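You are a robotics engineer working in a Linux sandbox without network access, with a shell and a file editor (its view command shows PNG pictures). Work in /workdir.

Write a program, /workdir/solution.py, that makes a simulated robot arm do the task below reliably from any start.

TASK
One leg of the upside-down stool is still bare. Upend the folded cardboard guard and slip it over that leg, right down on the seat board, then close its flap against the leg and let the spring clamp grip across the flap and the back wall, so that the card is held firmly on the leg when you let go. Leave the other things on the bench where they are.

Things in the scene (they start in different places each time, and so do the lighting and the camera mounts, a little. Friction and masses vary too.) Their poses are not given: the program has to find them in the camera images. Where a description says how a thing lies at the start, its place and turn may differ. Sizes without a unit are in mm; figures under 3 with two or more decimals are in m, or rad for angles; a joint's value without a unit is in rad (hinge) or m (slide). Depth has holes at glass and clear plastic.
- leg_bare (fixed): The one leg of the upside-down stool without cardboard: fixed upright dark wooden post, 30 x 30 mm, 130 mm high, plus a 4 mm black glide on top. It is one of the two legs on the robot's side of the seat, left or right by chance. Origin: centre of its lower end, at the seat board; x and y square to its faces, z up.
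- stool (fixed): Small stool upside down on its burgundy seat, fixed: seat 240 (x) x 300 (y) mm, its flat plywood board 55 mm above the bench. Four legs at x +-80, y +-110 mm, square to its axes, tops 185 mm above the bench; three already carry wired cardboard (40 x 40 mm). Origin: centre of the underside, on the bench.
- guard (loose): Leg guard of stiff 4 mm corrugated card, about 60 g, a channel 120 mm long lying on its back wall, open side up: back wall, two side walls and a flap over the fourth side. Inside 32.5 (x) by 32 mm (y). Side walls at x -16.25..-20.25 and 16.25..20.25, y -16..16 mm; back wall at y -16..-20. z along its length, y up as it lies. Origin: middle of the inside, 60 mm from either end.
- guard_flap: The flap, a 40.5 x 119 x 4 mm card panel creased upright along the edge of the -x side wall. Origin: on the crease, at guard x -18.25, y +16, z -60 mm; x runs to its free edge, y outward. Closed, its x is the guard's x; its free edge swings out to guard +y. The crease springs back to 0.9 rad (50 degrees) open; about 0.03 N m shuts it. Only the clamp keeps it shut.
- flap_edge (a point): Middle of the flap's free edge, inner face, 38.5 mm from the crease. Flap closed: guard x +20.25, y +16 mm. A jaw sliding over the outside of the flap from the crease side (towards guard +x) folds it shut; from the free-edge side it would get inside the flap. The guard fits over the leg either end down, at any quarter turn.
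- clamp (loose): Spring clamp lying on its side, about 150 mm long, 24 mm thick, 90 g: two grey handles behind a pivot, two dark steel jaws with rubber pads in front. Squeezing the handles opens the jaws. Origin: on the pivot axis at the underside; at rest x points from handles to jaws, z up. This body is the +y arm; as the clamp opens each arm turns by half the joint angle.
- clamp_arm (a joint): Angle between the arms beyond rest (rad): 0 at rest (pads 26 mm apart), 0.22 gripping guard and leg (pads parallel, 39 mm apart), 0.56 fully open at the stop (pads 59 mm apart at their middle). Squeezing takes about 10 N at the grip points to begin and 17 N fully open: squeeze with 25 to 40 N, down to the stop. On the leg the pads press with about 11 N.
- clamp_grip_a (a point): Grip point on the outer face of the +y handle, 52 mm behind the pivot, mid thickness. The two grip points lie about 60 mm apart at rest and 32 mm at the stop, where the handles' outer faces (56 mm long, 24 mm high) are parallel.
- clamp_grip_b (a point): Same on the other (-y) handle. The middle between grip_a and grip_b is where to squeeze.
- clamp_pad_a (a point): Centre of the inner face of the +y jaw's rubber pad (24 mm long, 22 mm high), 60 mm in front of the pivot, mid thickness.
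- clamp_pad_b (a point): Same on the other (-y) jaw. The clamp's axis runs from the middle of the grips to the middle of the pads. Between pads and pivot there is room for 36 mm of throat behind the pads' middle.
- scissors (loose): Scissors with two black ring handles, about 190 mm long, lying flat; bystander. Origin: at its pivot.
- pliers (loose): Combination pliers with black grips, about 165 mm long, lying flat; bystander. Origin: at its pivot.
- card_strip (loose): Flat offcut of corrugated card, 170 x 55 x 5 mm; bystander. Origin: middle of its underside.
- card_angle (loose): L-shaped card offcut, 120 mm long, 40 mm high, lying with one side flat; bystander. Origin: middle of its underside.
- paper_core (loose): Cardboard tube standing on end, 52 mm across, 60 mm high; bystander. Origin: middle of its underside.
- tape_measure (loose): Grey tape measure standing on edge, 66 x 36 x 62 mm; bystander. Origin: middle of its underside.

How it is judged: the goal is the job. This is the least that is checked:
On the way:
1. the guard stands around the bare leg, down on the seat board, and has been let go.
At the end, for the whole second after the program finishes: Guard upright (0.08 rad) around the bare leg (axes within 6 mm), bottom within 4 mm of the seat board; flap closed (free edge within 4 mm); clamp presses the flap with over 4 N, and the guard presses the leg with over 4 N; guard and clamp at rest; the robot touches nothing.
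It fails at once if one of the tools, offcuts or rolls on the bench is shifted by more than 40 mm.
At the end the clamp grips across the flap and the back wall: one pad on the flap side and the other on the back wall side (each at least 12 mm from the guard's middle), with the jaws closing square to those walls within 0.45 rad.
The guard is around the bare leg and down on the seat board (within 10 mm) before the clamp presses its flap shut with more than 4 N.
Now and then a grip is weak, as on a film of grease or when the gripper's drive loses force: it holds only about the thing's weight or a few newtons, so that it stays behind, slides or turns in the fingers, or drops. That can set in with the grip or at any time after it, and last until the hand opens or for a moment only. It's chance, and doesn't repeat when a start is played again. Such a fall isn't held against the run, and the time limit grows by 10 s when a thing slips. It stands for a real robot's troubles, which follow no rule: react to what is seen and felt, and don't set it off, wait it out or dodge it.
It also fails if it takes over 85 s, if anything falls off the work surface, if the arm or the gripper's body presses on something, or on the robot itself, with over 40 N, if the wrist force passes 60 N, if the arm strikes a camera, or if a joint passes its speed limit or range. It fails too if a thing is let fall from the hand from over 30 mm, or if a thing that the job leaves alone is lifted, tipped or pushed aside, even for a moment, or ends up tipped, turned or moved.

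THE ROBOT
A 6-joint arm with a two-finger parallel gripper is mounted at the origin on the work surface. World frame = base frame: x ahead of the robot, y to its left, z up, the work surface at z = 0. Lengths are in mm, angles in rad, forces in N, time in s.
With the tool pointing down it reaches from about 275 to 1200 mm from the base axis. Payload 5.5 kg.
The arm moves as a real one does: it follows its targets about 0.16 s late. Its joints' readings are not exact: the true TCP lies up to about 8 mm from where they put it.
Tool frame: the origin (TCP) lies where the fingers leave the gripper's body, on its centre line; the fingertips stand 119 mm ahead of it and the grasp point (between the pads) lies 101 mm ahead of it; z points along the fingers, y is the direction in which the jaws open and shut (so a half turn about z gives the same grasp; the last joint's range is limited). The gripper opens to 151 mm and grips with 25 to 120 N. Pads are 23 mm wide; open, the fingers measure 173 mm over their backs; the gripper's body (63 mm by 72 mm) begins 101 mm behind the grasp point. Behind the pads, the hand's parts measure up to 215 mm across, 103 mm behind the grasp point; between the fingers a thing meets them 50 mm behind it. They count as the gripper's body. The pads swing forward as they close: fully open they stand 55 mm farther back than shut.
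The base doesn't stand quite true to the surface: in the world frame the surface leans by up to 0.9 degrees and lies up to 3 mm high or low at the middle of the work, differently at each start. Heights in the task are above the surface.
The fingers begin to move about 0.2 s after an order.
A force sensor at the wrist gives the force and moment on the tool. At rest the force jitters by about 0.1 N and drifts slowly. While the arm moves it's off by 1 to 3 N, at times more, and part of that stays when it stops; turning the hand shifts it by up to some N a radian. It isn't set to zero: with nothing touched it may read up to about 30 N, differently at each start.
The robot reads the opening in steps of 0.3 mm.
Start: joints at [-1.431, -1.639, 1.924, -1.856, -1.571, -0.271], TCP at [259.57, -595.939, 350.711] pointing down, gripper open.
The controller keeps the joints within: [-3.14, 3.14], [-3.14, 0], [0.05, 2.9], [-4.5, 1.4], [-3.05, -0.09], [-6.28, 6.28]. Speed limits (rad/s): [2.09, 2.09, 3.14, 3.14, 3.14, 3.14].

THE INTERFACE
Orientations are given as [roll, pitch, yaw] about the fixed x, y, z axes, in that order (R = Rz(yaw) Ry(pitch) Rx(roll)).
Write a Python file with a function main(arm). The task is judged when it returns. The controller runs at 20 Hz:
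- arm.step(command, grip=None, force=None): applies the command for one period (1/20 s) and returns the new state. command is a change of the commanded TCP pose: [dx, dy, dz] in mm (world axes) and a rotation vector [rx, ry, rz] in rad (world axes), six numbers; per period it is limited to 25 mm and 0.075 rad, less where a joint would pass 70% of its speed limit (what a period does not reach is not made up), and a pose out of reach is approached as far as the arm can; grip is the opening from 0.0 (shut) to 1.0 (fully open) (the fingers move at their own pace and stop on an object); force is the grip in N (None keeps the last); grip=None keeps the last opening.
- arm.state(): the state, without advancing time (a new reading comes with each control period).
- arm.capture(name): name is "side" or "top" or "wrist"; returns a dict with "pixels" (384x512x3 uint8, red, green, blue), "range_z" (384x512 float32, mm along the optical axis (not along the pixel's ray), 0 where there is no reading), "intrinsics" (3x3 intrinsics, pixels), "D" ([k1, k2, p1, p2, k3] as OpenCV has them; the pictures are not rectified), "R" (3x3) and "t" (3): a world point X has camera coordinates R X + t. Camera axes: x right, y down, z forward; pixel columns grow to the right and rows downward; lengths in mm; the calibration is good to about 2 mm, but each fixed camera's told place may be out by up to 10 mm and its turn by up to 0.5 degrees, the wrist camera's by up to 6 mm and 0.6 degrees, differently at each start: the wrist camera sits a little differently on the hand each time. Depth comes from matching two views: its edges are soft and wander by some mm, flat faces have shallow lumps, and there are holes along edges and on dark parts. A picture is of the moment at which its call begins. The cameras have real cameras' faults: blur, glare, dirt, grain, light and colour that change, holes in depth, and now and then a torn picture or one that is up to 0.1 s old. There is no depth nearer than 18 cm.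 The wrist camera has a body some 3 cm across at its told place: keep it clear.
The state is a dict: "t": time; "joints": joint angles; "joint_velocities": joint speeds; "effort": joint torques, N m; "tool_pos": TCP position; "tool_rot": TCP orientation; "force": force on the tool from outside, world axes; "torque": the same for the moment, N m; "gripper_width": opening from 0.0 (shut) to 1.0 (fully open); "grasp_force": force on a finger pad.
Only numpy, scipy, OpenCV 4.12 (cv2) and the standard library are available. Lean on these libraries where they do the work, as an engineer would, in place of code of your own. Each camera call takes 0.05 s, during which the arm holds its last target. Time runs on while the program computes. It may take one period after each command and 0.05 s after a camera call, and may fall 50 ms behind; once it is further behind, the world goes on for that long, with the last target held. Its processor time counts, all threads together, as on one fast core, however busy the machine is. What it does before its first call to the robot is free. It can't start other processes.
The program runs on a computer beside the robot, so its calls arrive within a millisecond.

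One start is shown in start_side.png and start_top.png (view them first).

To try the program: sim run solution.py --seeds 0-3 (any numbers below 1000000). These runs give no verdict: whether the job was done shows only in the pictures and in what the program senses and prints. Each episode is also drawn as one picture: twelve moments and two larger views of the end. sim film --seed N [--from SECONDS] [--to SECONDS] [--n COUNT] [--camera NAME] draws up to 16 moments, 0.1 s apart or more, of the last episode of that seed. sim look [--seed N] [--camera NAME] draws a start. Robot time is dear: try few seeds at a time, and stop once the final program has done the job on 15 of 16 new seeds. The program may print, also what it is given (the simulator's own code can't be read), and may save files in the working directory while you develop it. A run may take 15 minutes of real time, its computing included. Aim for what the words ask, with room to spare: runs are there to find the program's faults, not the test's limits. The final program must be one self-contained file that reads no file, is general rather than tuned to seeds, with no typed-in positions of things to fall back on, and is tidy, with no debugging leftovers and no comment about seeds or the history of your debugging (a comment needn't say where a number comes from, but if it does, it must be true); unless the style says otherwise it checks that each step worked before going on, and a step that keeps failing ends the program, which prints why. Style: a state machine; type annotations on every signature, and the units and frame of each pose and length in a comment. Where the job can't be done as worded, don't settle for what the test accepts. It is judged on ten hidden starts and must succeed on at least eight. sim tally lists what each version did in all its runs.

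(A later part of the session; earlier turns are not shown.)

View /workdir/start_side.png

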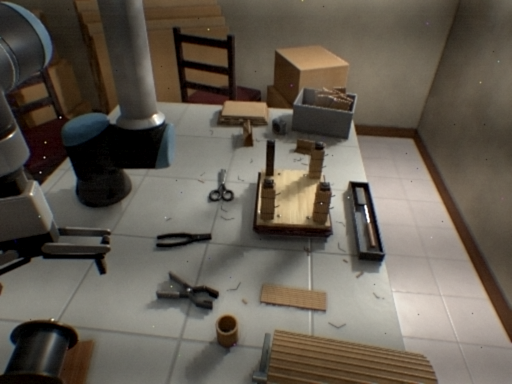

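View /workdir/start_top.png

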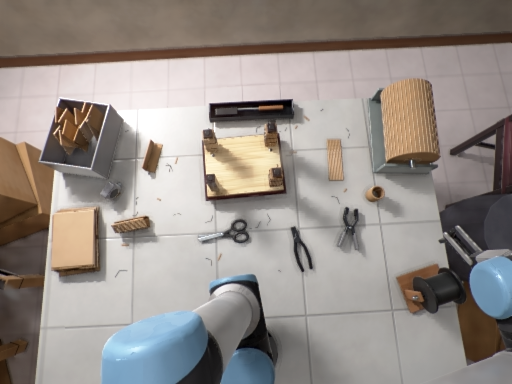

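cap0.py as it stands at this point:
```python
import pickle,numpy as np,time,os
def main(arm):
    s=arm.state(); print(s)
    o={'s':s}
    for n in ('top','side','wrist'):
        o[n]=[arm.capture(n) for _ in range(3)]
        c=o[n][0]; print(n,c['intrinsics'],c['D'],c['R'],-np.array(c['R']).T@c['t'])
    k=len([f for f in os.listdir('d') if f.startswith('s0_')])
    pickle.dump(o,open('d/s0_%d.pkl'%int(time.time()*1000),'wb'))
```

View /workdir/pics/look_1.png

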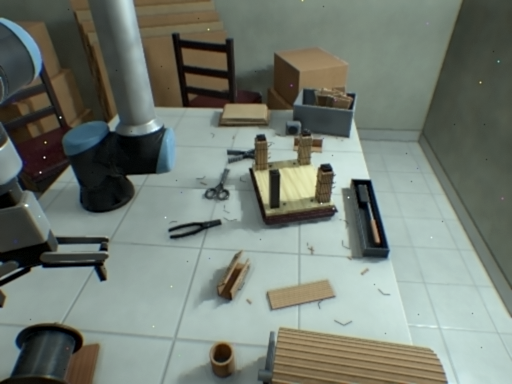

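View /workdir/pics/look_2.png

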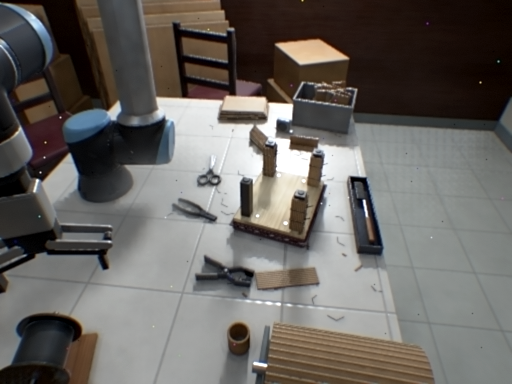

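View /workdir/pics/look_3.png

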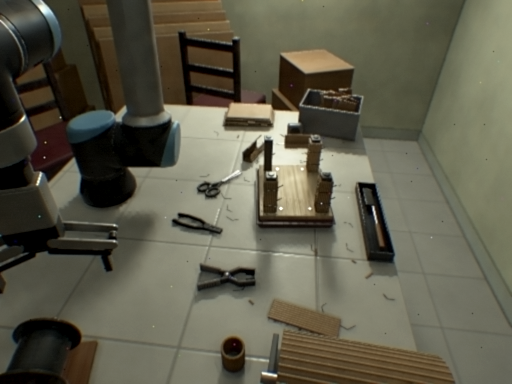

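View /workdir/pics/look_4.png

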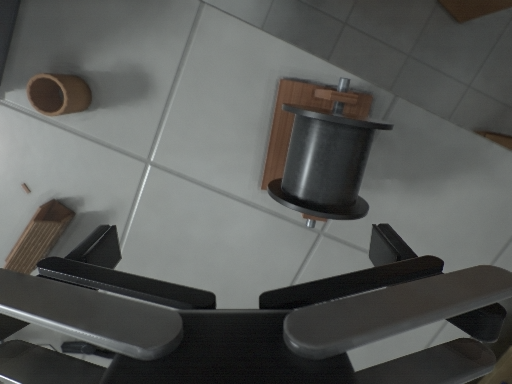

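```bash
cd /workdir; cat > u.py <<'E'
import pickle,numpy as np,cv2,glob
def rays(c):
    u,v=np.meshgrid(np.arange(512.),np.arange(384.))
    p=cv2.undistortPoints(np.stack([u,v],-1).reshape(-1,1,2),np.array(c['intrinsics']),np.array(c['D'])).reshape(384,512,2)
    return np.dstack([p,np.ones((384,512))])
def cloud(c):
    P=rays(c)*c['range_z'][...,None]
    W=(P-c['t'])@np.array(c['R']); W[c['range_z']<=0]=np.nan
    return W
def hvis(z,lo,hi):
    g=np.nan_to_num(np.clip((z-lo)/(hi-lo),0,1)*255).astype(np.uint8)
    im=cv2.applyColorMap(g,cv2.COLORMAP_TURBO); im[np.isnan(z)]=255
    return im
def up(im,k): return cv2.resize(im,None,fx=k,fy=k,interpolation=cv2.INTER_CUBIC)
E
cat > a.py <<'E'
from u import *
rows=[]
for f in sorted(glob.glob('d/s0_*')):
    o=pickle.load(open(f,'rb')); c=o['top'][0]; W=cloud(c)
    rows.append(np.hstack([up(c['pixels'][80:300,90:420,::-1],2.6),up(hvis(W[...,2],-20,100)[80:300,90:420],2.6)]))
    for (u,v) in [(240,165),(210,182),(130,224),(348,230),(52,240),(430,170),(250,100)]: print(W[v,u].round())
cv2.imwrite('v.png',np.vstack(rows))
from scipy.spatial.transform import Rotation as Ro
def fk(q,d,a):
    T=np.eye(4); al=[np.pi/2,0,0,np.pi/2,-np.pi/2,0]
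    for i in range(6):
        c,s=np.cos(q[i]),np.sin(q[i]); ca,sa=np.cos(al[i]),np.sin(al[i])
        T=T@np.array([[c,-s*ca,s*sa,a[i]*c],[s,c*ca,-c*sa,a[i]*s],[0,sa,ca,d[i]],[0,0,0,1]])
    return T
q=o['s']['joints']
print(fk(q,[180.7,0,0,174.15,119.85,116.55],[0,-612.7,-571.55,0,0,0]).round(3))
print(fk(q,[127.3,0,0,163.941,115.7,92.2],[0,-612,-572.3,0,0,0]).round(3))
print(o['s']['tool_pos'],Ro.from_euler('xyz',o['s']['tool_rot']).as_matrix().round(3))
E
python3 a.py
```

View /workdir/v.png

```text
[650.  25.  49.]
[584. 140.  60.]
[443. 460.   8.]
[ 389. -381.   -7.]
[nan nan nan]
[nan nan nan]
[1376.  -19. -759.]
[653.   5.  59.]
[604. 125.  10.]
[447. 430.  11.]
[ 403. -394.    5.]
[389. 689.  68.]
[ 609. -701.   72.]
[942. -39.  25.]
[[ 9.17000e-01  3.99000e-01  0.00000e+00 -2.59773e+02]
 [ 3.99000e-01 -9.17000e-01 -0.00000e+00  5.96311e+02]
 [ 0.00000e+00  0.00000e+00 -1.00000e+00  5.14466e+02]
 [ 0.00000e+00  0.00000e+00  0.00000e+00  1.00000e+00]]
[[ 9.17000e-01  3.99000e-01  0.00000e+00 -2.49193e+02]
 [ 3.99000e-01 -9.17000e-01 -0.00000e+00  5.94384e+02]
 [ 0.00000e+00  0.00000e+00 -1.00000e+00  4.84507e+02]
 [ 0.00000e+00  0.00000e+00  0.00000e+00  1.00000e+00]]
[ 259.56882054 -595.93763238  350.70852906] [[ 0.399 -0.917 -0.   ]
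 [-0.917 -0.399  0.   ]
 [-0.     0.    -1.   ]]
```

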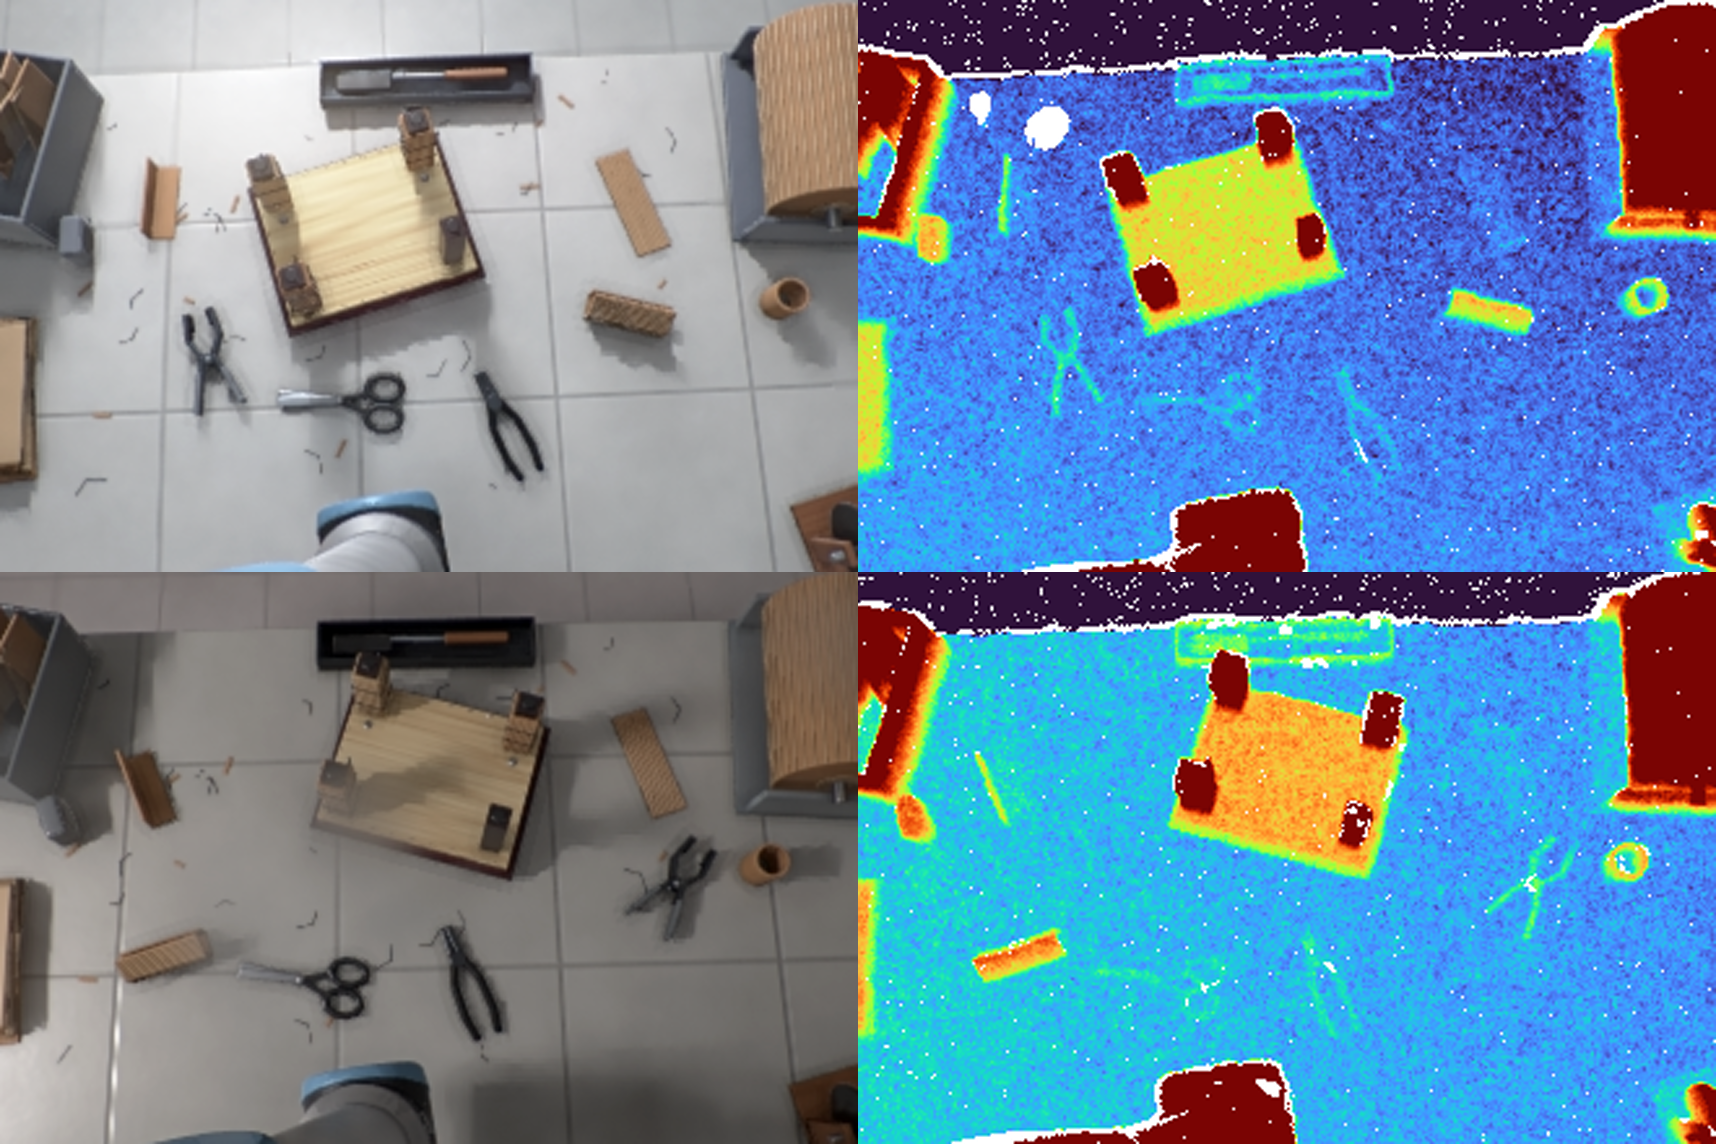

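```bash
cd /workdir; rm d/*; cat > cap0.py <<'E'
import pickle,numpy as np,time,os
def main(arm):
    o={'s':arm.state()}
    o['top']=[arm.capture('top') for _ in range(4)]
    o['side']=[arm.capture('side') for _ in range(2)]
    o['wrist']=[arm.capture('wrist') for _ in range(2)]
    n='d/s0_%d.pkl'%int(time.time()*1000); print(n)
    pickle.dump(o,open(n,'wb'))
E
sim run cap0.py --seeds 0-19 > o.txt; python3 - <<'E'
import re,os
t=open('o.txt').read()
for s,f in re.findall(r'seed (\d+):.*?(d/s0_\d+.pkl)',t,re.S): os.rename(f,'d/top_%02d.pkl'%int(s))
from u import *
ims=[up(pickle.load(open(f,'rb'))['top'][0]['pixels'][80:290,70:420,::-1],1.4) for f in sorted(glob.glob('d/top_*'))]
cv2.imwrite('v.png',np.vstack([np.hstack(ims[i:i+4]) for i in range(0,20,4)]))
E
```

View /workdir/v.png

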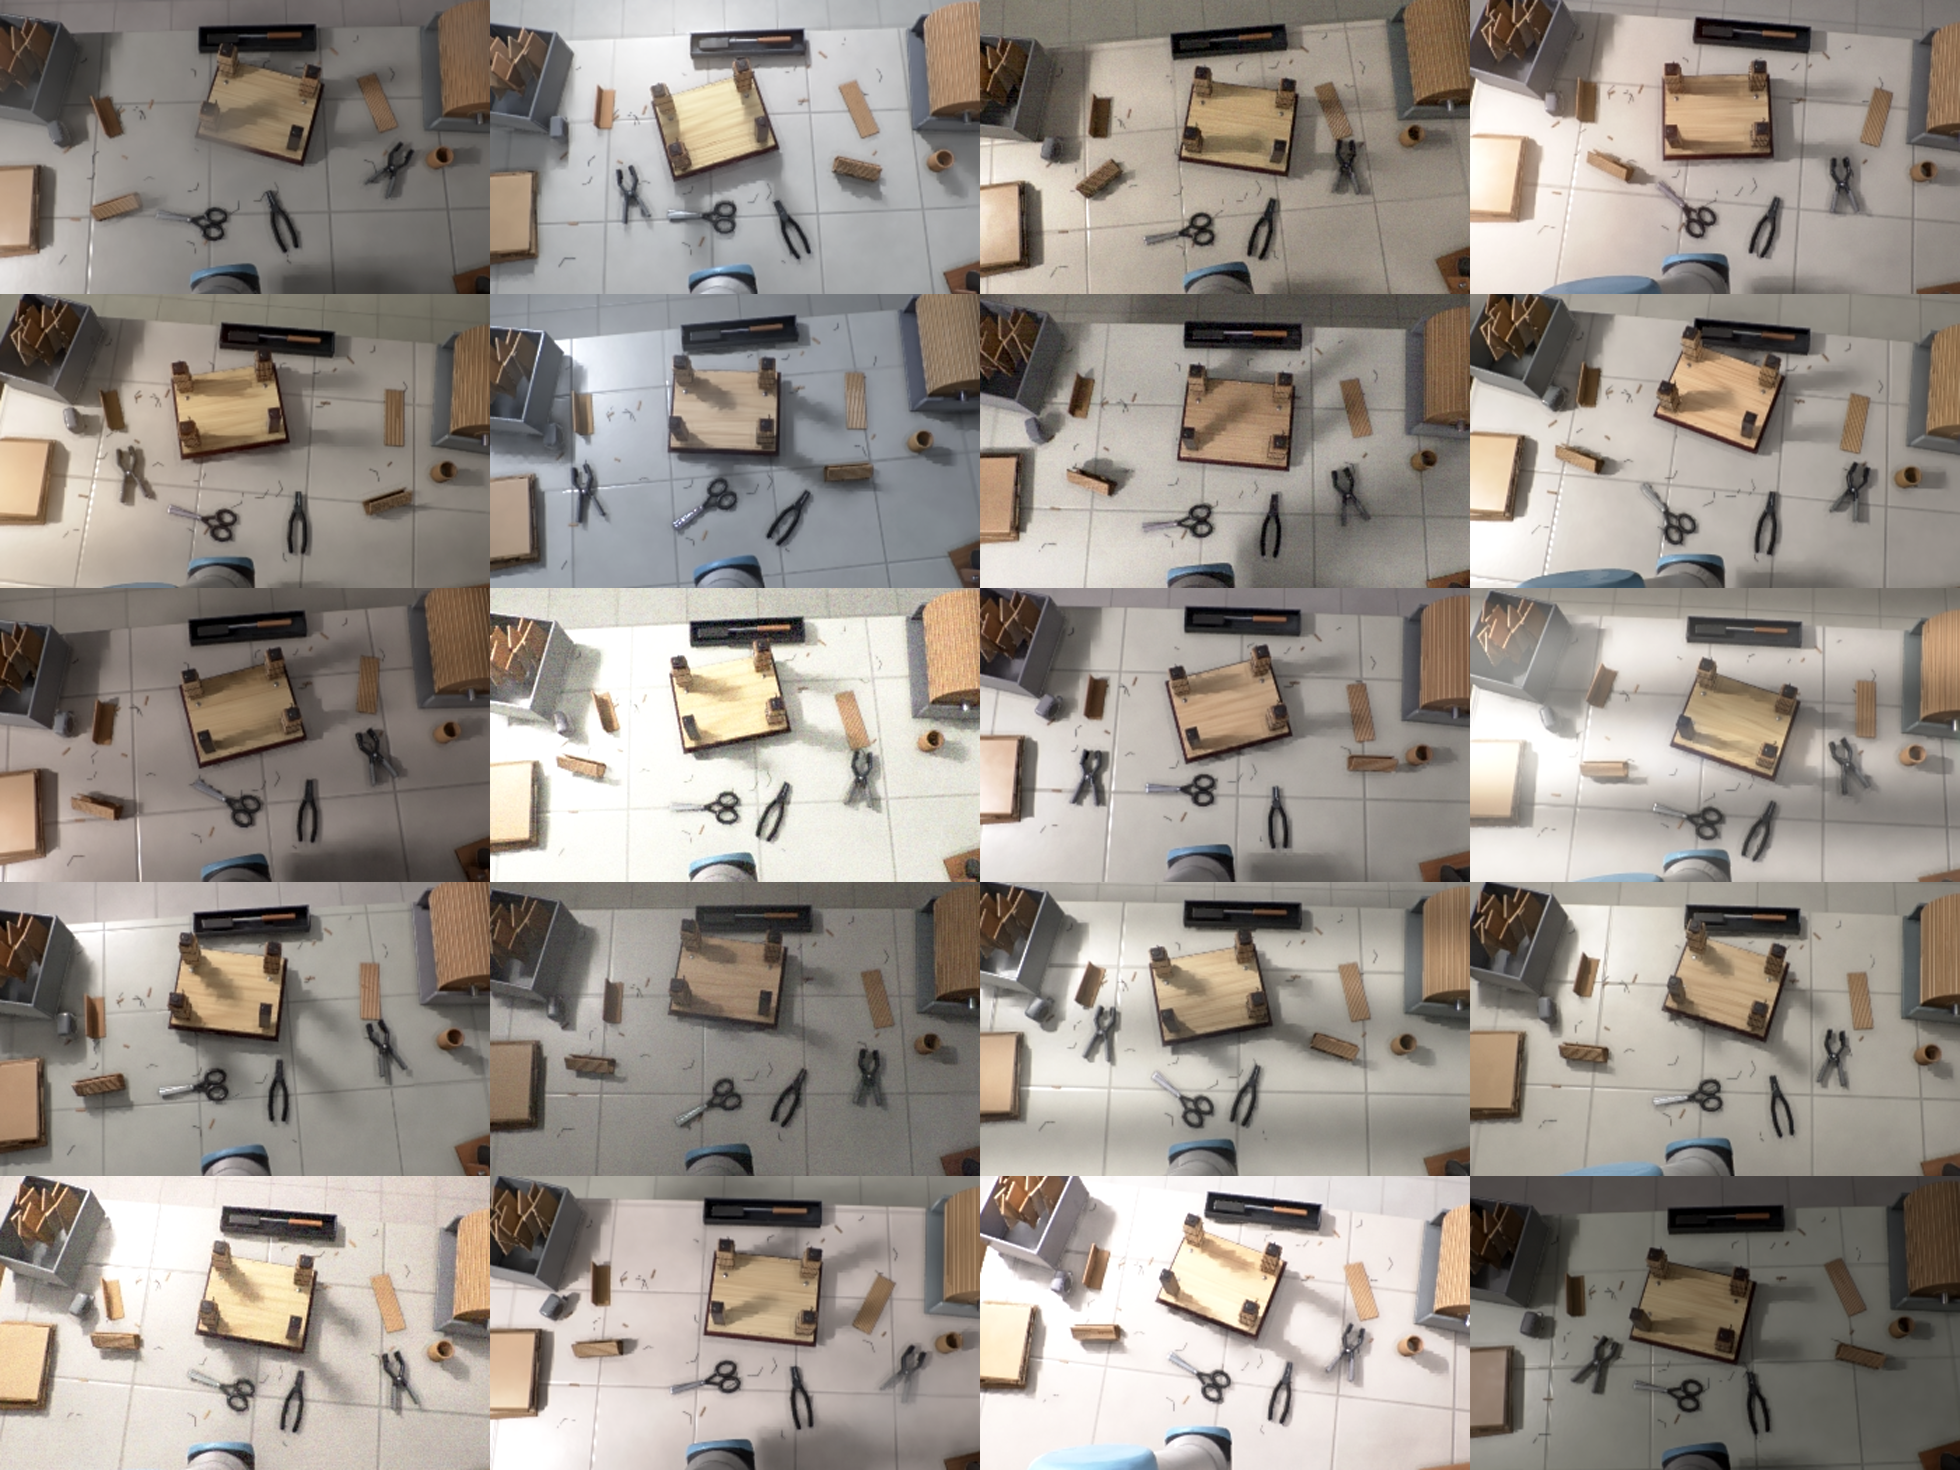

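```bash
cd /workdir; cat > a.py <<'E'
from u import *
from scipy import ndimage as ni
rows=[]
def ortho(o):
    c=dict(o['top'][0]); Z=np.stack([k['range_z'] for k in o['top']]); n=(Z>0).sum(0); c['range_z']=Z.sum(0)/np.maximum(n,1)
    W=cloud(c); P=W.reshape(-1,3); ok=np.isfinite(P[:,0])&(abs(P[:,2])<35)&(P[:,0]>150)&(P[:,0]<900)&(abs(P[:,1])<600)
    Q=P[ok]; A=np.c_[Q[:,:2],np.ones(len(Q))]; m=np.ones(len(Q),bool)
    for th in (15,8,5,4,4):
        w=np.linalg.lstsq(A[m],Q[m,2],rcond=None)[0]; m=abs(A@w-Q[:,2])<th
    h=W[...,2]-W[...,0]*w[0]-W[...,1]*w[1]-w[2]
    print(w.round(4),(A@w-Q[:,2])[m].std())
    return h
for f in sorted(glob.glob('d/top_*'))[:12]:
    o=pickle.load(open(f,'rb')); h=ortho(o)
    rows.append(up(hvis(h,-5,70)[90:290,80:410],2))
cv2.imwrite('v.png',np.vstack([np.hstack(rows[i:i+3]) for i in range(0,12,3)]))
E
python3 a.py
```

View /workdir/v.png

```text
[-1.9000e-03  9.9000e-03  9.7747e+00] 1.8275250531600908
[-0.0146  0.0068  5.0764] 1.8616578879967267
[0.0065 0.0118 5.0013] 1.8558501827591465
[ 1.3600e-02 -1.2000e-03 -5.0986e+00] 1.8696738630258085
[-0.0117 -0.0022  0.7064] 1.8651238774763461
[-7.000e-04  1.340e-02 -8.088e+00] 1.8685607470249115
[-9.4000e-03 -4.0000e-03  7.7577e+00] 1.8451742219906473
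[ 0.0132  0.0114 -8.3794] 1.8496645973064947
[-5.5000e-03 -1.5000e-03  6.7618e+00] 1.8524992758558123
[-8.7000e-03 -6.5000e-03  7.1112e+00] 1.9007054414384654
[-0.0121  0.012   4.5627] 1.8832503066650195
[ 9.0000e-04 -6.0000e-03 -5.6525e+00] 1.900354650506645
```

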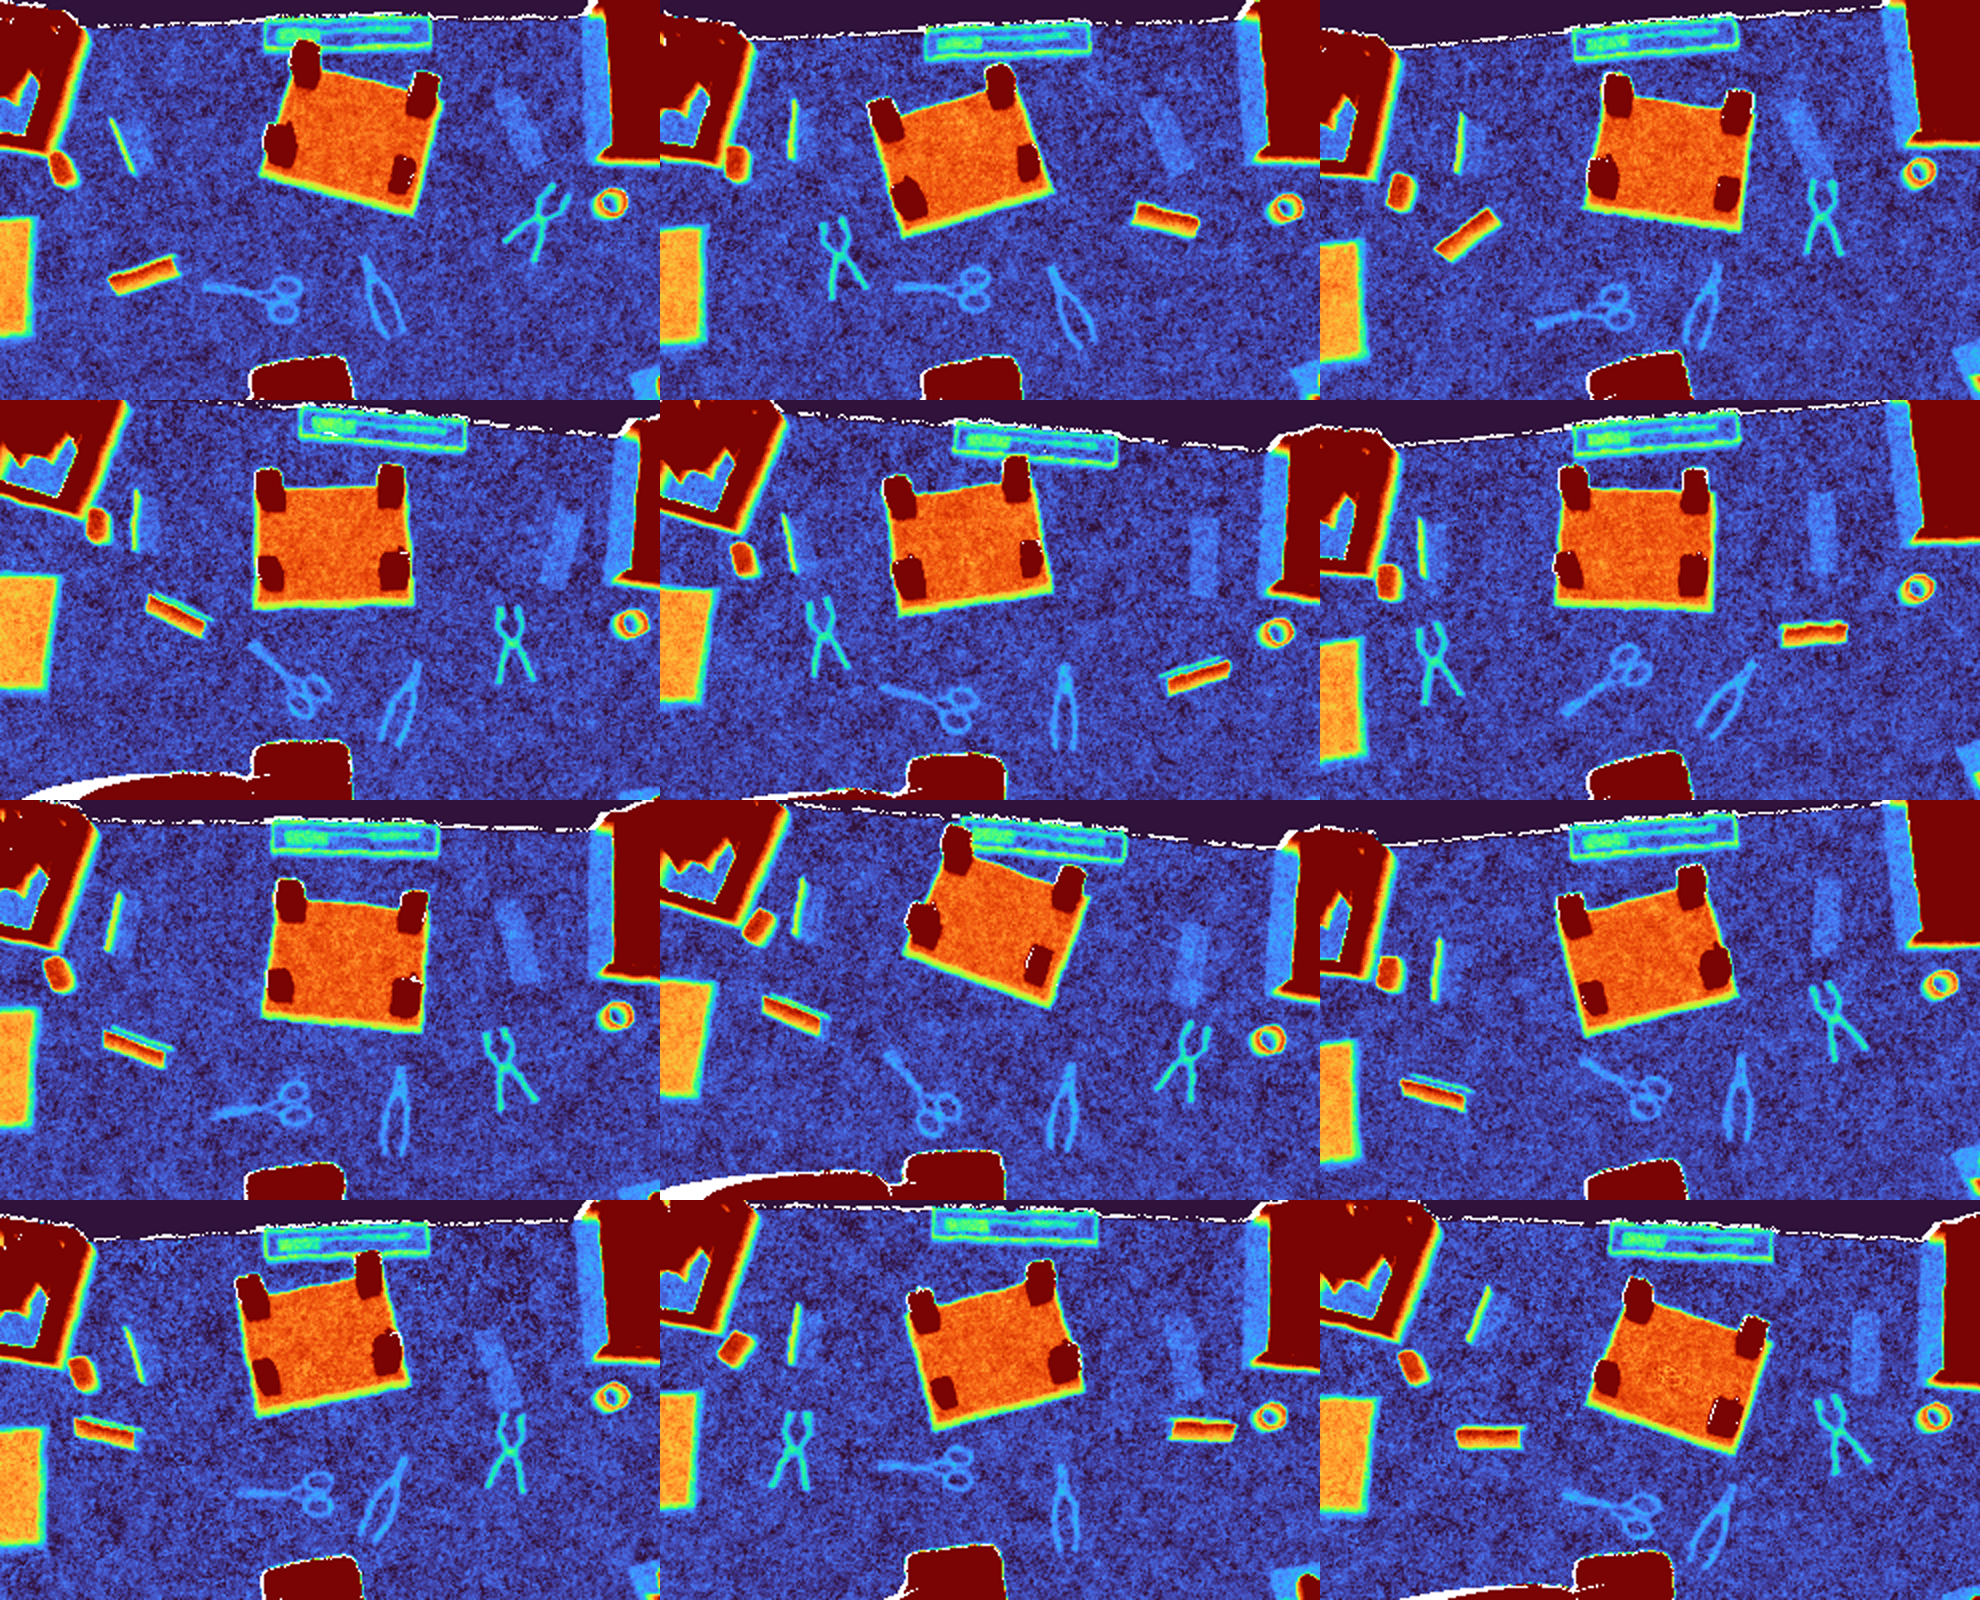

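```bash
cd /workdir; python3 - <<'E'
from u import *
from scipy import ndimage as ni
for s in (0,1):
    o=pickle.load(open('d/top_%02d.pkl'%s,'rb'))
    c=dict(o['top'][0]); Z=np.stack([k['range_z'] for k in o['top']]); n=(Z>0).sum(0); c['range_z']=Z.sum(0)/np.maximum(n,1)
    W=cloud(c); P=W.reshape(-1,3); ok=np.isfinite(P[:,0])&(abs(P[:,2])<35)&(P[:,0]>150)&(P[:,0]<900)&(abs(P[:,1])<600)
    Q=P[ok]; A=np.c_[Q[:,:2],np.ones(len(Q))]; m=np.ones(len(Q),bool)
    for th in (15,8,5,4,4):
        w=np.linalg.lstsq(A[m],Q[m,2],rcond=None)[0]; m=abs(A@w-Q[:,2])<th
    h=W[...,2]-W[...,0]*w[0]-W[...,1]*w[1]-w[2]
    for th in (14,150):
        L,n=ni.label(h>th)
        for i in range(1,n+1):
            p=W[L==i]
            if len(p)>20: print(s,th,len(p),p.mean(0).round(),np.round(np.hstack(cv2.minAreaRect(p[:,:2].astype(np.float32)))),h[L==i].max().round())
E
```

```text
0 14 4966 [ 748. -607.  147.] [ 795. -651.  233.  378.   86.] 194.0
0 14 4675 [798. 583. 109.] [803. 574. 293. 349.  75.] 171.0
0 14 5862 [705. -54.  72.] [745. -57. 358. 425.  88.] 191.0
0 14 107 [ 920. -116.   26.] [ 925. -106.  151.   21.   88.] 25.0
0 14 90 [679. 389.  40.] [683. 394. 128.  12.  24.] 40.0
0 14 182 [ 513. -403.   24.] [ 516. -408.   71.  151.   52.] 25.0
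0 14 203 [ 539. -535.   42.] [ 544. -540.   63.   62.   84.] 59.0
0 14 2751 [427. 620.  59.] [433. 636. 230. 178.   3.] 56.0
0 14 412 [427. 330.  57.] [430. 341.  47. 136.  16.] 67.0
0 14 6530 [ 201. -413.  641.] [ 261. -513.  152.  640.   26.] 713.0
0 14 15290 [179.  35. 639.] [ 71.  78. 395. 302.  12.] 847.0
0 14 1640 [ 184. -617.  111.] [ 175. -638.  157.  174.    1.] 158.0
0 150 2951 [ 768. -621.  179.] [ 787. -635.  147.  302.   85.] 194.0
0 150 82 [867. 645. 173.] [870. 648.  65.  24.  16.] 171.0
0 150 24 [878. 553. 169.] [882. 557.  33.  15.  12.] 165.0
0 150 55 [843. 544. 167.] [846. 542.  19.  85.  58.] 159.0
0 150 63 [811. 621. 169.] [819. 625.  25.  62.  85.] 160.0
0 150 157 [787.  24. 182.] [796.  26.  44.  48.  75.] 189.0
0 150 139 [ 724. -181.  181.] [ 734. -184.   39.   49.   70.] 190.0
0 150 160 [635.  71. 184.] [642.  74.  45.  45.  74.] 191.0
0 150 93 [ 575. -139.  184.] [ 580. -141.   28.   39.   78.] 191.0
0 150 6516 [ 201. -412.  642.] [ 241. -471.  125.  544.   32.] 713.0
0 150 15021 [181.  36. 649.] [104.  77. 327. 269.   8.] 847.0
0 150 36 [ 172. -589.  157.] [ 173. -590.   45.   10.   12.] 158.0
1 14 4715 [ 742. -592.  135.] [ 785. -643.  247.  371.   87.] 193.0
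1 14 4409 [783. 599.  93.] [800. 591. 284. 327.  77.] 167.0
1 14 673 [894. -10.  15.] [901. -36.  80. 347.   0.] 35.0
1 14 102 [907. -89.  10.] [906. -80.  17. 168.   1.] 26.0
1 14 4951 [637.  65.  66.] [673.  75. 301. 314.  15.] 191.0
1 14 115 [714. 401.  26.] [725. 406.  20. 131.  89.] 42.0
1 14 205 [ 517. -555.   31.] [ 521. -561.   54.   76.   17.] 58.0
1 14 388 [ 501. -318.   42.] [ 506. -326.  130.   50.   75.] 67.0
1 14 186 [457. 301.  19.] [460. 303. 150.  72.  15.] 26.0
1 14 2628 [410. 634.  47.] [417. 651. 233. 179.   4.] 54.0
1 14 7498 [ 179. -391.  645.] [ 241. -495.  164.  683.   26.] 722.0
1 14 1560 [ 176. -607.  105.] [ 169. -630.  178.  163.   87.] 159.0
1 14 13444 [165.  43. 634.] [ 81.   2. 410. 230.  32.] 847.0
1 150 2805 [ 761. -605.  167.] [ 781. -619.  146.  303.   86.] 193.0
1 150 68 [842. 565. 151.] [841. 564.  24.  92.  82.] 166.0
1 150 75 [850. 662. 155.] [856. 667.  68.  23.  15.] 167.0
1 150 58 [793. 637. 153.] [801. 641.  55.  25.   1.] 164.0
1 150 140 [746. -18. 168.] [755. -18.  48.  41.  18.] 190.0
1 150 147 [688. 190. 172.] [697. 193.  48.  42.  11.] 189.0
1 150 93 [596. -61. 172.] [602. -62.  42.  29.   9.] 191.0
1 150 142 [535. 147. 173.] [540. 152.  46.  42.  24.] 190.0
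1 150 7493 [ 179. -391.  645.] [ 220. -452.  144.  584.   31.] 722.0
1 150 13226 [166.  45. 643.] [ 89.  33. 343. 167.   8.] 847.0
1 150 33 [ 165. -579.  153.] [ 166. -580.   43.   10.   14.] 159.0
```

```bash
cd /workdir; cat > sv.py <<'E'
import pickle,numpy as np,time
from scipy.spatial.transform import Rotation as Ro
log=[];shots={}
def main(arm):
    s=arm.state(); st={'p':s['tool_pos'].copy(),'R':Ro.from_euler('xyz',s['tool_rot'])}
    def step(d,g=None):
        s=arm.step(d,grip=g); log.append((s,st['p'].copy(),st['R'].as_matrix())); return s
    def wait(n,g=None):
        for _ in range(n): step(np.zeros(6),g)
    def go(gp,R,g=None):
        p=np.array(gp)-R[:,2]*101; p0,R0=st['p'].copy(),st['R']; rv=(Ro.from_matrix(R)*R0.inv()).as_rotvec()
        n=int(max(np.linalg.norm(p-p0)/18,np.linalg.norm(rv)/.06,6)*1.5)+1
        for i in range(1,n+1):
            u=i/n;u=u*u*(3-2*u); pn=p0+(p-p0)*u; Rn=Ro.from_rotvec(rv*u)*R0
            d=np.r_[pn-st['p'],(Rn*st['R'].inv()).as_rotvec()]; st['p'],st['R']=pn,Rn; step(d,g)
        wait(10)
    def shot(n): shots[n]=(arm.state(),[arm.capture('wrist') for _ in range(3)],arm.capture('side'))
    def fr(z,x):
        z=np.array(z,float);z/=np.linalg.norm(z);x=np.array(x,float);x-=z*(x@z);x/=np.linalg.norm(x);return np.c_[x,np.cross(z,x),z]
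    up=np.array([0,0,1.]); a=np.radians(75); e=np.array([np.cos(a),np.sin(a),0])
    g=np.array([506,-326,20.])
    R=fr(-up,e); go(g+up*130+e*-30,R,0.6); shot('g0')
    R=fr(e-up,e); go(g-R[:,2]*100,R); shot('g1')
    for w in (0.45,0.27,0.0,0.3):
        wait(20,w); shot('w%.2f'%w)
    a=np.radians(105); e=np.array([np.cos(a),np.sin(a),0]); l=np.array([602,-62,189.])
    R=fr(e-up,-e)
    go(g+up*260,fr(-up,e))
    go(g+up*260,fr(-up,[1,0,0]))
    go(l+up*110,R); shot('l0')
    go(l+up*40-e*60,R); shot('l1')
    a=np.radians(15); e=np.array([np.cos(a),np.sin(a),0])
    go(l+up*100,fr(-up,e)); 
    go(l+up*60-e*50,fr(-up,e)); shot('l2')
    c=np.array([460,303,0.]);go(c+up*250,fr(-up,e),0.7); go(c+up*90-e*40,fr(-up,e)); shot('c0')
    pickle.dump((log,shots),open('d/sv.pkl','wb'))
E
sim run sv.py --seeds 1; python3 - <<'E'
from u import *
log,sh=pickle.load(open('d/sv.pkl','rb'))
r=[]
for n in ('g0','g1','l0','l1','l2','c0'):
    c=sh[n][1][0]; W=cloud(c)
    r.append(np.hstack([c['pixels'][...,::-1],hvis(W[...,2],-10,200 if n[0]=='l' else 80)]))
cv2.imwrite('v.png',np.vstack([np.hstack(r[i:i+2]) for i in (0,2,4)]))
cv2.imwrite('v2.png',np.vstack([np.hstack([sh[n][1][0]['pixels'][...,::-1] for n in sh if n[0]=='w']),np.hstack([hvis(np.where(sh[n][1][0]['range_z']>0,sh[n][1][0]['range_z'],np.nan),170,260) for n in sh if n[0]=='w'])]))
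E
```

View /workdir/v.png

View /workdir/v2.png

```text
seed 1: ran (27.3 s)
  peaks (forces smoothed over 0.04 s; joint_speed as a share of its limit): {'wrist_N': 2.3, 'joint_speed': 0.38}
seed 1 drawn, picture: /workdir/pics/film_23_1.png
1 run
```

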